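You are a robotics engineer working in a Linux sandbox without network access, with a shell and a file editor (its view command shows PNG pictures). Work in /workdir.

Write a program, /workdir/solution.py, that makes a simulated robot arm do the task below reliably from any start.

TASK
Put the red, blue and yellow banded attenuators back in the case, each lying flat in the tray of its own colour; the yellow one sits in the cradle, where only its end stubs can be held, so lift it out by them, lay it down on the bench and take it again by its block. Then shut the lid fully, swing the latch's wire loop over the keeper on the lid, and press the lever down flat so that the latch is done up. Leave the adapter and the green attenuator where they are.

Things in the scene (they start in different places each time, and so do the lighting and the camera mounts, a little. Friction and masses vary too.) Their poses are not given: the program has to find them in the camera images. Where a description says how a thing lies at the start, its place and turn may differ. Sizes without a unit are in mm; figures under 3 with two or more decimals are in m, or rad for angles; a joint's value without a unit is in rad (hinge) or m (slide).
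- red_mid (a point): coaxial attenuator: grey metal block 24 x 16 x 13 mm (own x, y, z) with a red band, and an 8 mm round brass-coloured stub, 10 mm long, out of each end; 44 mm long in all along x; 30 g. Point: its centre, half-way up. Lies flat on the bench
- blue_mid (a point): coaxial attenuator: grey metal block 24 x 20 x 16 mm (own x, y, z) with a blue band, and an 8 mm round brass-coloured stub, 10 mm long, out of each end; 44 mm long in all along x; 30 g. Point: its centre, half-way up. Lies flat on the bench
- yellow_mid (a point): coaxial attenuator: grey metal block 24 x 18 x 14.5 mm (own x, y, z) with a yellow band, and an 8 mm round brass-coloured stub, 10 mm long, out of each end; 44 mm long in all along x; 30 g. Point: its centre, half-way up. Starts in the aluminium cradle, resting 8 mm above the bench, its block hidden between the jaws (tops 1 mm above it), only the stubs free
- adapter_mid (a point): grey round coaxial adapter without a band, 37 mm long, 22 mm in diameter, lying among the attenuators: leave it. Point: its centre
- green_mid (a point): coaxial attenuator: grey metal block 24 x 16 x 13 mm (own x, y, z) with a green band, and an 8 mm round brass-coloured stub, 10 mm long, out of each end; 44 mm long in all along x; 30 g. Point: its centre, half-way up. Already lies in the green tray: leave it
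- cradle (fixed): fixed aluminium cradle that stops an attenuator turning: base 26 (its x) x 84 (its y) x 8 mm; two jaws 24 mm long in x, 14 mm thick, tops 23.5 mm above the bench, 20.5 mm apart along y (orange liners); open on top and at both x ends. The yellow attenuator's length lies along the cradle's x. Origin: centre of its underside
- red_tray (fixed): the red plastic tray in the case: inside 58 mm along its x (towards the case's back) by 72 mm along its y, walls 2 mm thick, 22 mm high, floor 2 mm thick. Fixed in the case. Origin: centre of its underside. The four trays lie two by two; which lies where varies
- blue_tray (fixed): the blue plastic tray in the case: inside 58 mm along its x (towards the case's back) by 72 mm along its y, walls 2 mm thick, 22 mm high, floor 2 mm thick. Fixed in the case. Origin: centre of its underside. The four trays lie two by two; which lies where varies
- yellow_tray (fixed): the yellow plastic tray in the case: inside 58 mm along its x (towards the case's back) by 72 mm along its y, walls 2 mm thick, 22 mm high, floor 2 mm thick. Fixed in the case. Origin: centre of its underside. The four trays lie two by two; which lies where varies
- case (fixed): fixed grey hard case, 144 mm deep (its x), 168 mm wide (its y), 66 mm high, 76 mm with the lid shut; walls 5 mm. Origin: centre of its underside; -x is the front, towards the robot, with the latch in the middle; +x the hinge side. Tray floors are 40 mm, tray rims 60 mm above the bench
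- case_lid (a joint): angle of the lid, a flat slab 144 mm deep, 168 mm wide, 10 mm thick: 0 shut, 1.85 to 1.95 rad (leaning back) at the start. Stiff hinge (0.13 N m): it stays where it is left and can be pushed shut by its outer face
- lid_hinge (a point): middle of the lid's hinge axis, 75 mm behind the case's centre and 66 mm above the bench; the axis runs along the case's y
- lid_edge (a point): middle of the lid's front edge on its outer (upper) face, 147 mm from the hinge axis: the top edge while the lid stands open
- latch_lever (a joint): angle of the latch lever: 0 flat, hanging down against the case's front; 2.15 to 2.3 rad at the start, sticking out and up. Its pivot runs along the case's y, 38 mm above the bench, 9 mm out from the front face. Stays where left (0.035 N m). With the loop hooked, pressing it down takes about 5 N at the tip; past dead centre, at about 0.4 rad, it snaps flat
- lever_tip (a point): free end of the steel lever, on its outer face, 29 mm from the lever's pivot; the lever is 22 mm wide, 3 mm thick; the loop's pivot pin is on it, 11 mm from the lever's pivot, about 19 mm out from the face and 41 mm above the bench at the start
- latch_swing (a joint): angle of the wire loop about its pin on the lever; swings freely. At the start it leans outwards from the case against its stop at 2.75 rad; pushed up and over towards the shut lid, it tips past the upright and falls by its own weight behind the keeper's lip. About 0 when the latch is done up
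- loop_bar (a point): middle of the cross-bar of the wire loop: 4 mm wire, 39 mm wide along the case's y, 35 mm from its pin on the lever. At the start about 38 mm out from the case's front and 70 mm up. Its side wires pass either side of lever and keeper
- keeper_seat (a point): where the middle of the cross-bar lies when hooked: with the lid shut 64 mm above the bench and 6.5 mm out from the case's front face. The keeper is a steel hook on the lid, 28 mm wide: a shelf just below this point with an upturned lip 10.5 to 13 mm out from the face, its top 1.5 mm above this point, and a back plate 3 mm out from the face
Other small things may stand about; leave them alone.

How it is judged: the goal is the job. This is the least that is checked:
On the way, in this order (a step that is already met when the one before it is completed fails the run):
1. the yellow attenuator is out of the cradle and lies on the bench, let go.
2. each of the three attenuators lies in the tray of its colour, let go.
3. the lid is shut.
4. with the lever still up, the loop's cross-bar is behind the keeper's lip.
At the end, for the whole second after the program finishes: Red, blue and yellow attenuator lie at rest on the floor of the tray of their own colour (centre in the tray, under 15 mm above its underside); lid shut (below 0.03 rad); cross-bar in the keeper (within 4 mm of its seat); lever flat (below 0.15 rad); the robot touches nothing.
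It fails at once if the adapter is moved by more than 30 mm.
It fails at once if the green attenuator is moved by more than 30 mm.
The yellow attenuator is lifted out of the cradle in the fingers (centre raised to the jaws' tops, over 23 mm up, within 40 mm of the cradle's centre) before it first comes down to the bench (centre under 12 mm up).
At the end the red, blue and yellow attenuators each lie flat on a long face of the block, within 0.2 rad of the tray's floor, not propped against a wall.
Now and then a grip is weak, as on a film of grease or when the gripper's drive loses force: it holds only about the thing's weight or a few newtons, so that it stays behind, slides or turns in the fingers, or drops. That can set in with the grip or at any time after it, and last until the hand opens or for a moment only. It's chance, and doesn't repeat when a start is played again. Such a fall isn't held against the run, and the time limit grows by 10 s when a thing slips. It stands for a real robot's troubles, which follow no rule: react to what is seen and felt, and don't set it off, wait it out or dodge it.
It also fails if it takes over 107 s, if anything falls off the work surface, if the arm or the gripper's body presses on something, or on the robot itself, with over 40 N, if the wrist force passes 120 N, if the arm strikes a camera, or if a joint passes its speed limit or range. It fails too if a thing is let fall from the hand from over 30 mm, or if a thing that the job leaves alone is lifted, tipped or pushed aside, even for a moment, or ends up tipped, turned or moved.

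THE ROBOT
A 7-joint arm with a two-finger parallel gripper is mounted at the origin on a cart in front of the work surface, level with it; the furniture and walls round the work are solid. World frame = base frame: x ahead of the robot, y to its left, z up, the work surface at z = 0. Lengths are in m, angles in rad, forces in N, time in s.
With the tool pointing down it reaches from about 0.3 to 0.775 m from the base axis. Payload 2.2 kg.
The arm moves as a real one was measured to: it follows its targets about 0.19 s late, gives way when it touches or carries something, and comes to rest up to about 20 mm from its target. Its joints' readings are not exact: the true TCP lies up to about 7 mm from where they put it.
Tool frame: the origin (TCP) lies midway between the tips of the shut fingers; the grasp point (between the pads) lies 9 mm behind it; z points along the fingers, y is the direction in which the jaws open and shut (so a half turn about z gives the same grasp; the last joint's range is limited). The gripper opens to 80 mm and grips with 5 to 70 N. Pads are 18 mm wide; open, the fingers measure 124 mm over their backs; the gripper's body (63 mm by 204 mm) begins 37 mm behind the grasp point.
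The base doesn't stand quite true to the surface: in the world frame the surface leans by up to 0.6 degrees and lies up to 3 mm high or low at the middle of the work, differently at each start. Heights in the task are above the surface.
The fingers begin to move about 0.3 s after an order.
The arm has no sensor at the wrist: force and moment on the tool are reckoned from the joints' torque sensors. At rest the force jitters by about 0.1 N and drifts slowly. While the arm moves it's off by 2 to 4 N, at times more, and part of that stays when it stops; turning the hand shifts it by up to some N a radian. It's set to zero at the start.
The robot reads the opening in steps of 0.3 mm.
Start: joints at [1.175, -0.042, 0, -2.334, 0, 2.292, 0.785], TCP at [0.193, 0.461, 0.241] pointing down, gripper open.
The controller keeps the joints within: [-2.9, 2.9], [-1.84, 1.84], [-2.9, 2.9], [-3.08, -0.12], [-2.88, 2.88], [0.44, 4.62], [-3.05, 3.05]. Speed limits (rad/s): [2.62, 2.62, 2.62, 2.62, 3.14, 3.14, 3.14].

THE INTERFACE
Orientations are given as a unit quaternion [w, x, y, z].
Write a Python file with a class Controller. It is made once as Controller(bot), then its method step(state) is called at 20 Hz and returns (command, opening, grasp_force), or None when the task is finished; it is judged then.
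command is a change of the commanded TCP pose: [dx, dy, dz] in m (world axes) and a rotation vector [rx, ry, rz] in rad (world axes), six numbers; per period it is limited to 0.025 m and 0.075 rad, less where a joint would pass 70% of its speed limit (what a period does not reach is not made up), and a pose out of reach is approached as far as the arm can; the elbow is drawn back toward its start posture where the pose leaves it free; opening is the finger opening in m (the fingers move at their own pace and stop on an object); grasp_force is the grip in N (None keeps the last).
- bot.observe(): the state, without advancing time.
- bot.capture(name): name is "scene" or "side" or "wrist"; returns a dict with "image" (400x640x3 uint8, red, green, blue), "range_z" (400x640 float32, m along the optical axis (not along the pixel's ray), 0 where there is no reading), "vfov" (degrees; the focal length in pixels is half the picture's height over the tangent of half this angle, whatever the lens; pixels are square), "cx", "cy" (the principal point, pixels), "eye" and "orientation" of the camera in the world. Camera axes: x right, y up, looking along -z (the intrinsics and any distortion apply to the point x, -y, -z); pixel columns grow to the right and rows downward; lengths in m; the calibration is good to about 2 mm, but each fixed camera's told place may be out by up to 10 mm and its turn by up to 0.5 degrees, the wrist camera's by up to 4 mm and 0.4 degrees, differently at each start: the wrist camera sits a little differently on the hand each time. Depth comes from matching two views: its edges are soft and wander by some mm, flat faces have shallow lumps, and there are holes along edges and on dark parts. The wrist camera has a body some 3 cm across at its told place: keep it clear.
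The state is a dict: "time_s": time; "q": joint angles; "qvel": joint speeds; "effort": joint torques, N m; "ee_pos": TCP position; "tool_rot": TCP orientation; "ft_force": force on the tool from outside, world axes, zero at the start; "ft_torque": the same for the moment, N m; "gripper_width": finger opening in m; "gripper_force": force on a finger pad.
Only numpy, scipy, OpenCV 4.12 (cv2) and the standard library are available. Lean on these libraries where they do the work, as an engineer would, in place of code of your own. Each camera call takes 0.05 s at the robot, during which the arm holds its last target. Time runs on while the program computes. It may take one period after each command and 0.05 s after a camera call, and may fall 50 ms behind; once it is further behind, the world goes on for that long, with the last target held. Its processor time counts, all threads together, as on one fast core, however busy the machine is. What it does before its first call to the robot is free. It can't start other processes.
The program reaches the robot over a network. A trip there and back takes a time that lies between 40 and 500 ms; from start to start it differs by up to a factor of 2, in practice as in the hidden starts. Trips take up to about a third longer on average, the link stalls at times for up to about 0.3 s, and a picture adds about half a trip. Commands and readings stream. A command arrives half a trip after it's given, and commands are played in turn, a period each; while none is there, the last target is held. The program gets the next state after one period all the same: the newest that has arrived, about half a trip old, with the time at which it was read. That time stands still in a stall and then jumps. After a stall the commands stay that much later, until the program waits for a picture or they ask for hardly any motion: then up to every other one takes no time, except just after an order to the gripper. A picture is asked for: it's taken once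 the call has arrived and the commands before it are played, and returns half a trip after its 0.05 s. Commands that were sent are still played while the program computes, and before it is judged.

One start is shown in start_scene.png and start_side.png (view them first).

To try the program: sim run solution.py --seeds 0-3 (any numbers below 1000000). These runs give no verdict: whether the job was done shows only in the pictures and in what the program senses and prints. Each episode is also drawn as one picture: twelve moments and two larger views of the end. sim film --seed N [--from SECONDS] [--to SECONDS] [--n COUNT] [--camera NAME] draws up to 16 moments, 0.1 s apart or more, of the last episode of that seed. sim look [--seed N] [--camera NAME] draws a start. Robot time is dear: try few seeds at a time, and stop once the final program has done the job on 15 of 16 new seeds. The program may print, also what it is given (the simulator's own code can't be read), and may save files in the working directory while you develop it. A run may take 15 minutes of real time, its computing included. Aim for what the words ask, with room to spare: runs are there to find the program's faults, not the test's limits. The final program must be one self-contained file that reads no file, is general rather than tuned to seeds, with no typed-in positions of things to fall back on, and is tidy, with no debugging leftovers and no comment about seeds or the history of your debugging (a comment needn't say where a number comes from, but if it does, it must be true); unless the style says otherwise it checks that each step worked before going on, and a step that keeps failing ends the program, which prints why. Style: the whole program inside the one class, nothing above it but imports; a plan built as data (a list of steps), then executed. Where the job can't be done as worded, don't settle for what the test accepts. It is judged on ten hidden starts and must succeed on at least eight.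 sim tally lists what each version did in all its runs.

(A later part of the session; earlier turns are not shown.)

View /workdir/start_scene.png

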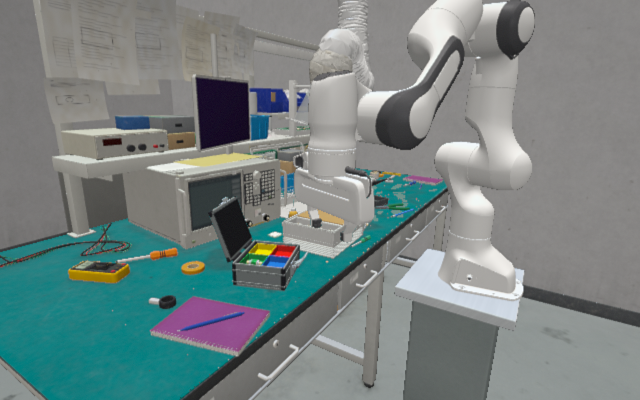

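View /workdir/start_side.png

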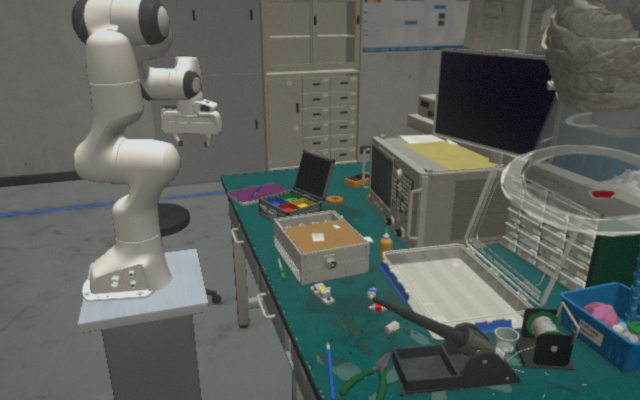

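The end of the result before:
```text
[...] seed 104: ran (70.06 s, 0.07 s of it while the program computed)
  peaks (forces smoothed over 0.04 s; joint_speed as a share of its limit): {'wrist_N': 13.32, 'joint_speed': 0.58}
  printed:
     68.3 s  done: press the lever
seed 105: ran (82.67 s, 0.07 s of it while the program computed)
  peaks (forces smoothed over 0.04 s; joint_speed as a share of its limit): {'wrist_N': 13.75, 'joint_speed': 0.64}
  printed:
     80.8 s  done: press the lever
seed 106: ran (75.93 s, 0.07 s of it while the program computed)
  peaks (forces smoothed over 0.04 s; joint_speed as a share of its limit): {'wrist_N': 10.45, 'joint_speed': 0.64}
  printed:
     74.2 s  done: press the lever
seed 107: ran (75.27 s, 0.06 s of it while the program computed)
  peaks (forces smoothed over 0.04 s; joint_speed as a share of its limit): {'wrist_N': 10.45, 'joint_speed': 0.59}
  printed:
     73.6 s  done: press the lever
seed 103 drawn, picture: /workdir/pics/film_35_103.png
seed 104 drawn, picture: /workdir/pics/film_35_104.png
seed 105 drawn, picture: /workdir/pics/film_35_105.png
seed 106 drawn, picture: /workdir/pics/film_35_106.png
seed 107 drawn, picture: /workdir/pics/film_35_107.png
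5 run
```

```bash
cd /workdir; sim film --seed 103 --from 47.5 --to 58 --n 16 --camera wrist
```

View /workdir/pics/part_3_103.png

```text
picture: /workdir/pics/part_3_103.png
```

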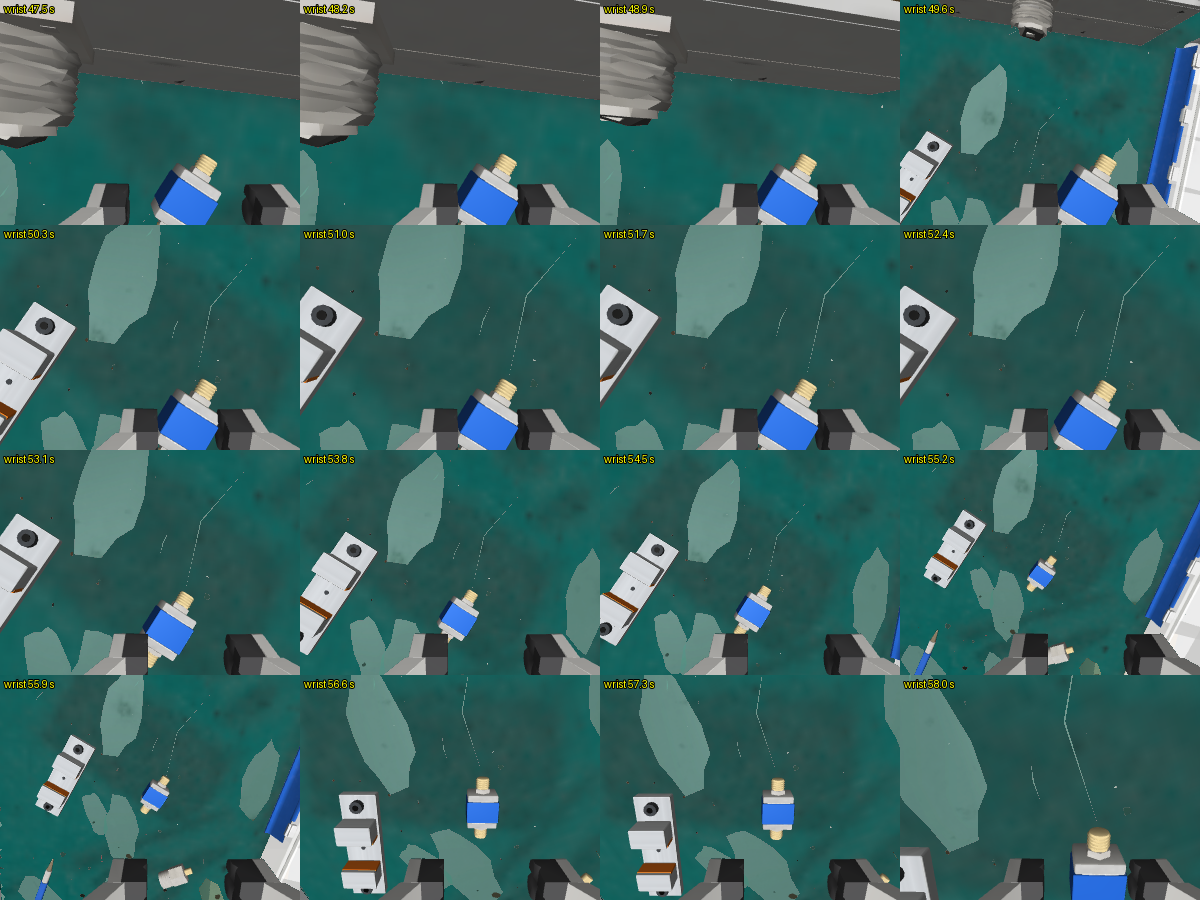

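```bash
cd /workdir; sim run solution.py --seeds 108-111 | tee f2.txt | grep -vE "done: (cal|sur|lay|stow|shut|hook)|printed"; sim run solution.py --seeds 112-115 | tee f3.txt | grep -vE "done: (cal|sur|lay|stow|shut|hook)|printed"
```

```text
seed 108: ran (71.4 s, 0.06 s of it while the program computed)
  peaks (forces smoothed over 0.04 s; joint_speed as a share of its limit): {'wrist_N': 10.84, 'joint_speed': 0.64}
     69.7 s  done: press the lever
seed 109: ran (74.17 s, 0.06 s of it while the program computed)
  peaks (forces smoothed over 0.04 s; joint_speed as a share of its limit): {'wrist_N': 11.49, 'joint_speed': 0.64}
     72.4 s  done: press the lever
seed 110: ran (69.05 s, 0.07 s of it while the program computed)
  peaks (forces smoothed over 0.04 s; joint_speed as a share of its limit): {'wrist_N': 10.2, 'joint_speed': 0.61}
     67.5 s  done: press the lever
seed 111: ran (72.99 s, 0.06 s of it while the program computed)
  peaks (forces smoothed over 0.04 s; joint_speed as a share of its limit): {'wrist_N': 10.43, 'joint_speed': 0.64}
     71.2 s  done: press the lever
seed 108 drawn, picture: /workdir/pics/film_39_108.png
seed 109 drawn, picture: /workdir/pics/film_39_109.png
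seed 110 drawn, picture: /workdir/pics/film_39_110.png
seed 111 drawn, picture: /workdir/pics/film_39_111.png
4 run
seed 112: ran (71.68 s, 0.09 s of it while the program computed)
  peaks (forces smoothed over 0.04 s; joint_speed as a share of its limit): {'wrist_N': 10.65, 'joint_speed': 0.64}
     70.0 s  done: press the lever
seed 113: ran (79.93 s, 0.08 s of it while the program computed)
  peaks (forces smoothed over 0.04 s; joint_speed as a share of its limit): {'wrist_N': 11.38, 'joint_speed': 0.64}
     19.1 s  could not stow the yellow attenuator: the grip was weak
     19.6 s  could not stow the yellow attenuator: it slipped out of the fingers
     78.2 s  done: press the lever
seed 114: ran (70.88 s, 0.07 s of it while the program computed)
  peaks (forces smoothed over 0.04 s; joint_speed as a share of its limit): {'wrist_N': 8.94, 'joint_speed': 0.64}
     69.1 s  done: press the lever
seed 115: ran (84.53 s, 0.23 s of it while the program computed)
  peaks (forces smoothed over 0.04 s; joint_speed as a share of its limit): {'wrist_N': 12.05, 'joint_speed': 0.64}
     53.8 s  could not stow the blue attenuator: it does not lie flat on the bench
     82.8 s  done: press the lever
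seed 112 drawn, picture: /workdir/pics/film_43_112.png
seed 113 drawn, picture: /workdir/pics/film_43_113.png
seed 114 drawn, picture: /workdir/pics/film_43_114.png
seed 115 drawn, picture: /workdir/pics/film_43_115.png
4 run
```

```bash
cd /workdir; sim run solution.py --seeds 116-119 | tee f4.txt | grep -vE "done: (cal|sur|lay|stow|shut|hook)|printed"
cat > chk.py <<'E'
import re,subprocess,cv2,glob,numpy as np
txt=''.join(open('f%d.txt'%i).read() for i in (1,2,3,4));A=[];B=[]
def film(s,a,b,n,cam):
    o=subprocess.run(f'sim film --seed {s} --from {a} --to {b} --n {n} --camera {cam}',shell=True,capture_output=True,text=True).stdout
    return cv2.imread(o.split()[-1])
for s in range(104,120):
    blk=txt[txt.index('seed %d:'%s):];T=float(re.search(r'ran \(([\d.]+)',blk)[1]);t=float(re.search(r'([\d.]+) s  done: stow the blue',blk)[1])
    im=film(s,t+.2,T-.1,2,'wrist');print(im.shape,end='');cv2.imwrite('d/w%d.png'%s,im)
    cv2.imwrite('d/e%d.png'%s,film(s,0,T-.1,2,'side'))
E
python3 chk.py
```

```text
seed 116: ran (77.71 s, 0.07 s of it while the program computed)
  peaks (forces smoothed over 0.04 s; joint_speed as a share of its limit): {'wrist_N': 9.34, 'joint_speed': 0.64}
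     76.0 s  done: press the lever
seed 117: ran (86.83 s, 0.17 s of it while the program computed)
  peaks (forces smoothed over 0.04 s; joint_speed as a share of its limit): {'wrist_N': 9.92, 'joint_speed': 0.64}
     85.0 s  done: press the lever
seed 118: ran (82.13 s, 0.06 s of it while the program computed)
  peaks (forces smoothed over 0.04 s; joint_speed as a share of its limit): {'wrist_N': 13.78, 'joint_speed': 0.64}
     51.7 s  could not stow the blue attenuator: it does not lie flat on the bench
     80.4 s  done: press the lever
seed 119: ran (76.34 s, 0.07 s of it while the program computed)
  peaks (forces smoothed over 0.04 s; joint_speed as a share of its limit): {'wrist_N': 11.67, 'joint_speed': 0.6}
      9.7 s  could not lay the yellow attenuator on the bench: the grip was weak
     10.4 s  could not lay the yellow attenuator on the bench: it slipped out of the fingers
     74.6 s  done: press the lever
seed 116 drawn, picture: /workdir/pics/film_47_116.png
seed 117 drawn, picture: /workdir/pics/film_47_117.png
seed 118 drawn, picture: /workdir/pics/film_47_118.png
seed 119 drawn, picture: /workdir/pics/film_47_119.png
4 run
(450, 1200, 3)(450, 1200, 3)(450, 1200, 3)(450, 1200, 3)(450, 1200, 3)(450, 1200, 3)(450, 1200, 3)(450, 1200, 3)(450, 1200, 3)(450, 1200, 3)(450, 1200, 3)(450, 1200, 3)(450, 1200, 3)(450, 1200, 3)(450, 1200, 3)(450, 1200, 3)
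```

```bash
cd /workdir; python3 - <<'E'
import cv2,numpy as np
lab=lambda im,s:cv2.putText(im,str(s),(3,18),0,.6,(255,255,255),2)
A=[];B=[]
for s in range(104,120):
    w=cv2.imread('d/w%d.png'%s);A.append(lab(np.hstack([cv2.resize(w[:,:600],(280,210)),cv2.resize(w[150:330,860:1030],(198,210))]),s))
    e=cv2.imread('d/e%d.png'%s);B.append(lab(cv2.resize(np.hstack([e[270:420,250:440],e[270:420,850:1040]]),(478,189)),s))
g=lambda L:np.vstack([np.hstack(L[i:i+4]) for i in range(0,16,4)])
cv2.imwrite('v.png',g(A));cv2.imwrite('w.png',g(B))
E
sim film --seed 115 --from 52.5 --to 56 --n 4 --camera wrist; sim film --seed 118 --from 50.4 --to 54 --n 4 --camera wrist; python3 - <<'E'
import cv2,glob,os,numpy as np
fs=sorted(glob.glob('/workdir/pics/part_*'),key=os.path.getmtime)[-2:]
cv2.imwrite('/workdir/v1.png',np.hstack([cv2.resize(cv2.imread(f),None,fx=.6,fy=.6) for f in fs]))
E
sim tally; sed -n '455,$p' solution.py | grep -nE "print|seed|open\(|TODO"; awk 'length>120' solution.py
```

View /workdir/v.png

View /workdir/w.png

View /workdir/v1.png

```text
picture: /workdir/pics/part_36_115.png
picture: /workdir/pics/part_37_118.png
version 1, p0.py: 6 runs, on seeds 0-5; peak wrist force 0 N, highest fall 0 mm, largest shift of a thing to be left alone 19 mm
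version 2, p1.py: 3 runs, on seeds 0-2; peak wrist force 2 N, highest fall 0 mm, largest shift of a thing to be left alone 19 mm
version 3, p2.py: 1 runs, on seeds 0; peak wrist force 21 N, highest fall 0 mm, largest shift of a thing to be left alone 19 mm
version 4, dev.py: 1 runs, on seeds 0; peak wrist force 16 N, highest fall 0 mm, largest shift of a thing to be left alone 19 mm
version 5, dev.py: 3 runs, on seeds 1-3; peak wrist force 14 N, highest fall 0 mm, largest shift of a thing to be left alone 19 mm
version 6, dev.py: 4 runs, on seeds 4-7; peak wrist force 15 N, highest fall 0 mm, largest shift of a thing to be left alone 19 mm
version 7, devi.py: 2 runs, on seeds 8-9; peak wrist force 16 N, highest fall 81 mm, largest shift of a thing to be left alone 19 mm
version 8, devi.py: 2 runs, on seeds 8-9; peak wrist force 17 N, highest fall 148 mm, largest shift of a thing to be left alone 19 mm
version 9, devi.py: 2 runs, on seeds 8-9; peak wrist force 4 N, highest fall 113 mm, largest shift of a thing to be left alone 19 mm
version 10, devi.py: 2 runs, on seeds 8-9; peak wrist force 3 N, highest fall 120 mm, largest shift of a thing to be left alone 20 mm
version 11, solution.py: 4 runs, on seeds 100-103; peak wrist force 14 N, highest fall 0 mm, largest shift of a thing to be left alone 19 mm
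version 12, solution.py as it stands: 17 runs, on seeds 103-119; peak wrist force 14 N, highest fall 0 mm, largest shift of a thing to be left alone 19 mm
```

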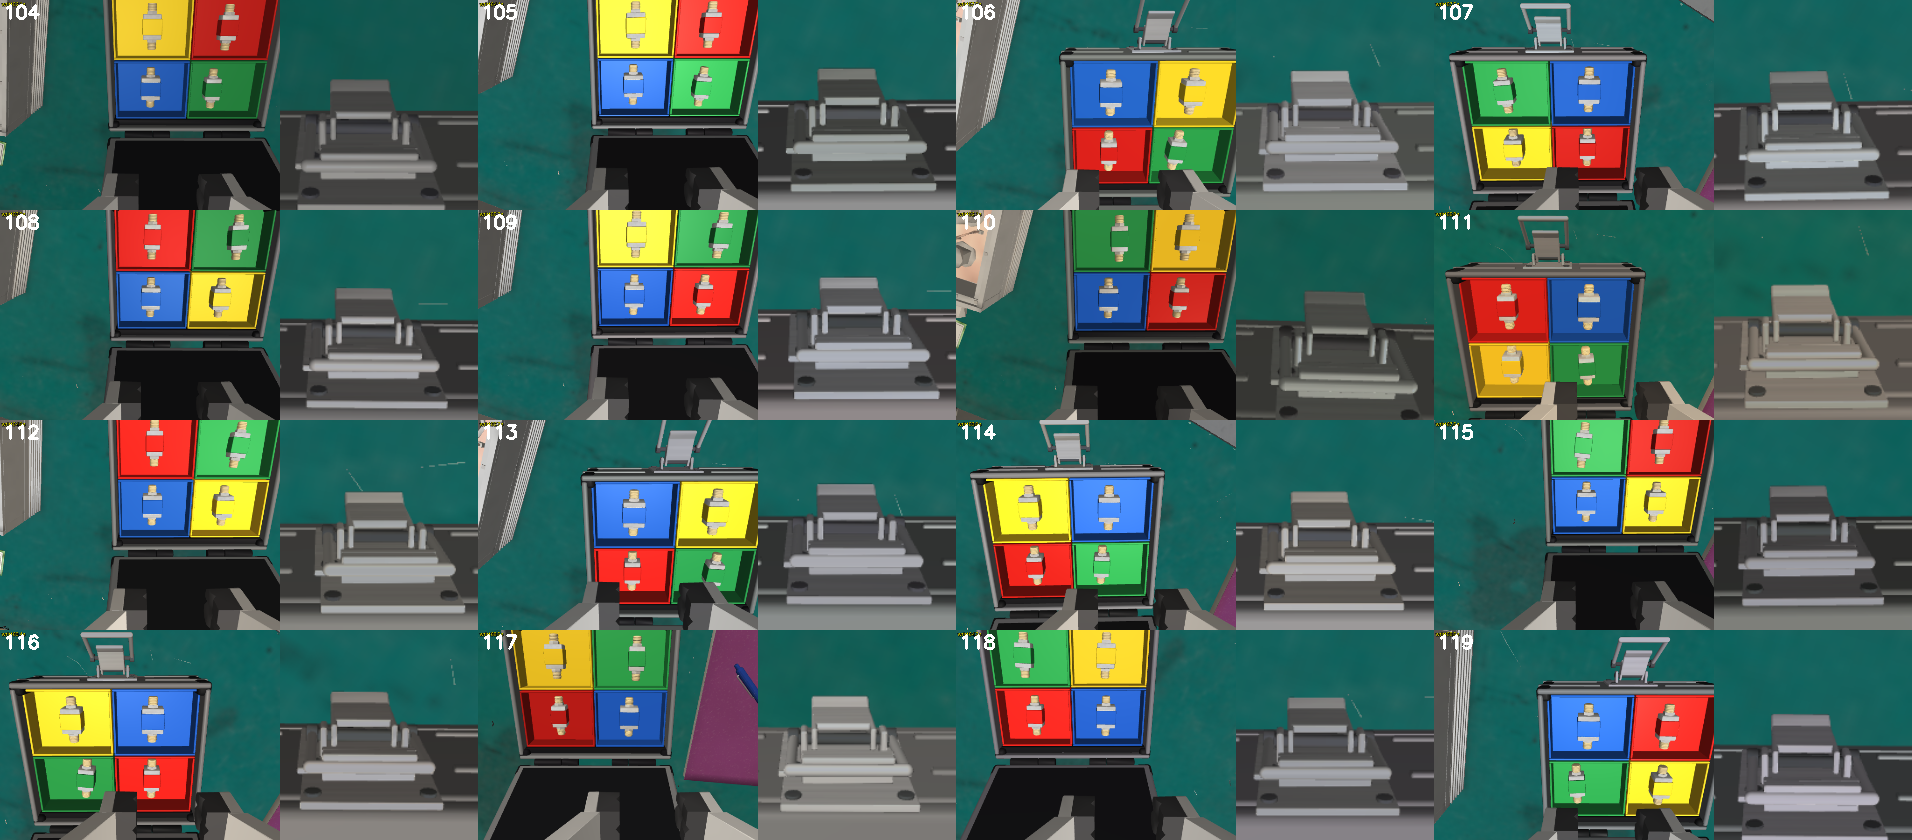

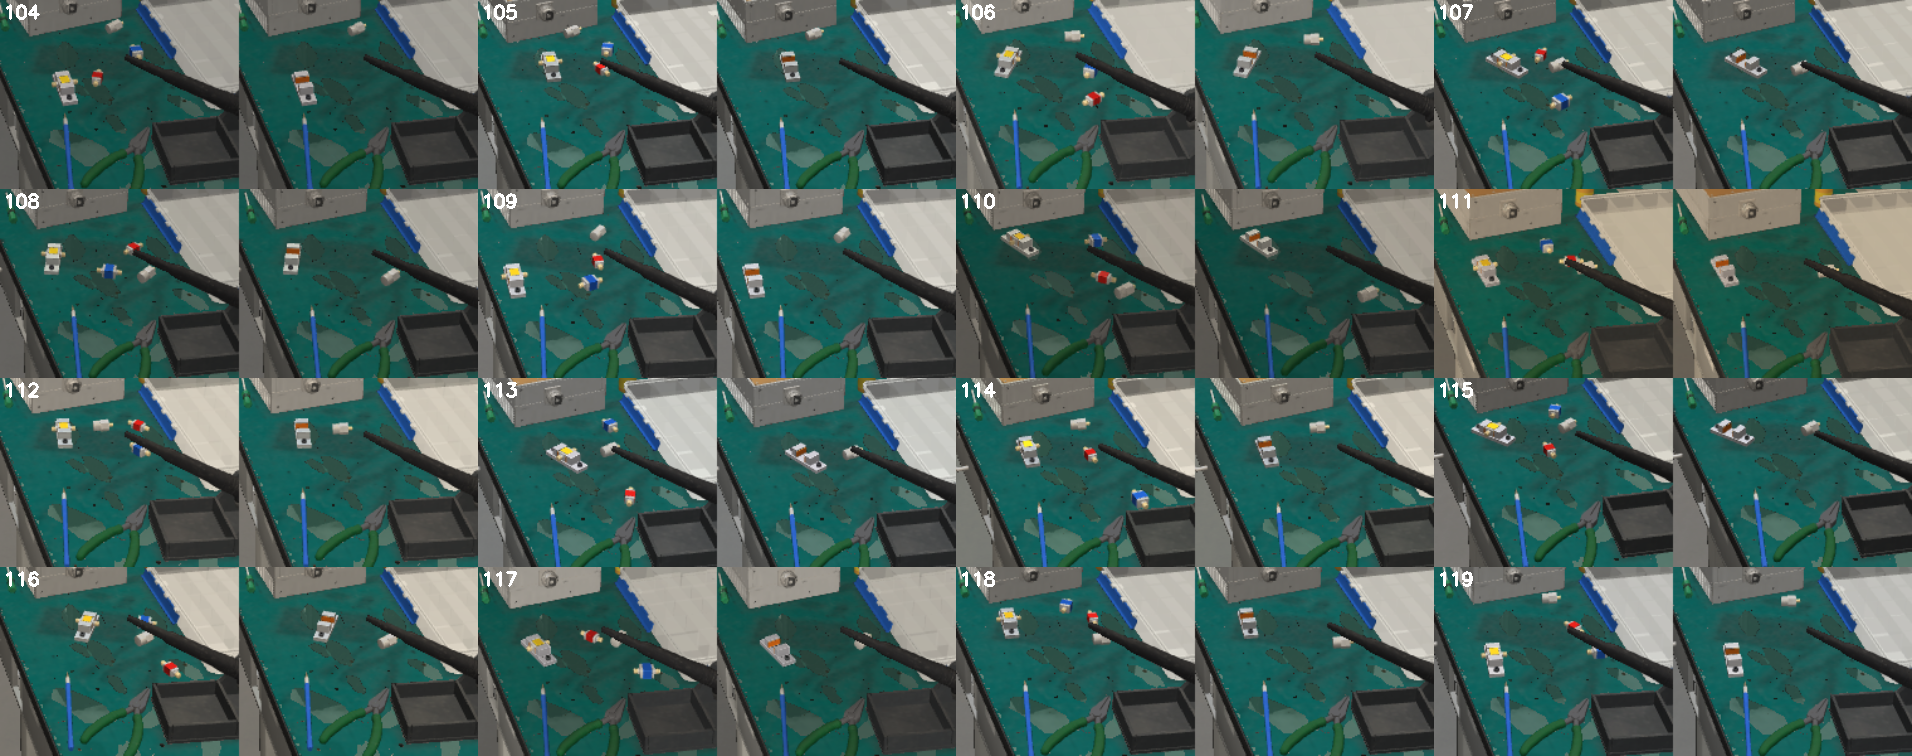

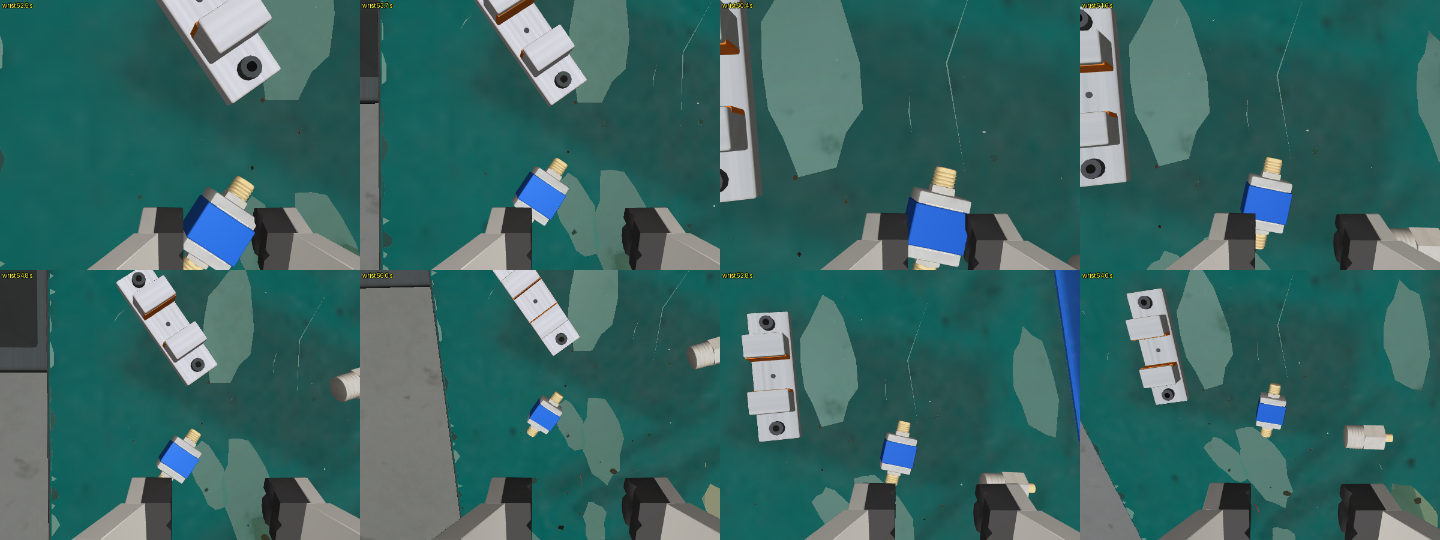

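```bash
cd /workdir; cat > chk2.py <<'E'
import re,subprocess,cv2,numpy as np
txt=''.join(open('f%d.txt'%i).read() for i in (1,2,3,4));B=[]
def film(s,a,b):
    o=subprocess.run(f'sim film --seed {s} --from {a} --to {b} --n 2 --camera side',shell=True,capture_output=True,text=True).stdout
    return cv2.imread(o.split()[-1])
for s in range(104,120):
    T=float(re.search(r'ran \(([\d.]+)',txt[txt.index('seed %d:'%s):])[1]);e0=cv2.imread('d/e%d.png'%s)[275:375,310:410];e=film(s,1,T-.1)
    a,b=e[275:375,310:410],e[275:375,910:1010]
    B.append(cv2.putText(np.hstack([b,cv2.absdiff(e0,a),cv2.absdiff(a,b)]),str(s),(3,14),0,.45,(255,255,255),1))
cv2.imwrite('w.png',cv2.resize(np.vstack([np.hstack(B[i:i+4]) for i in range(0,16,4)]),None,fx=1.4,fy=1.4))
E
python3 chk2.py
```

View /workdir/w.png

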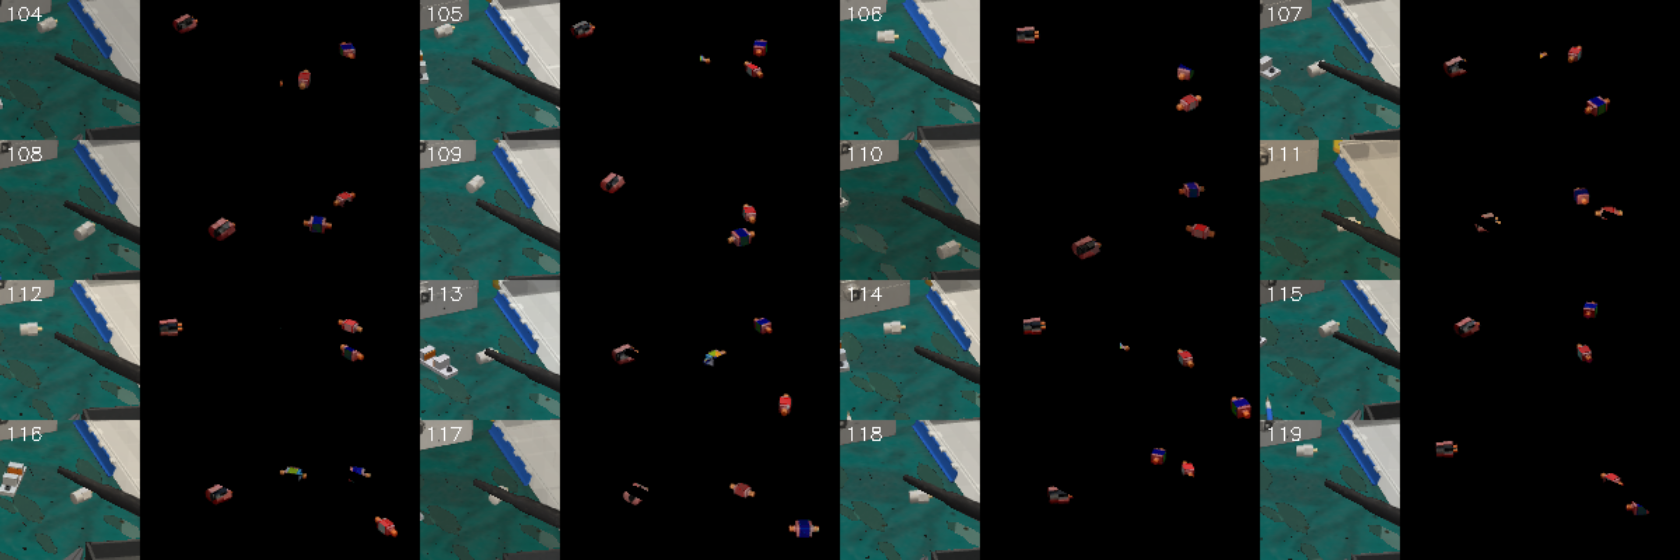

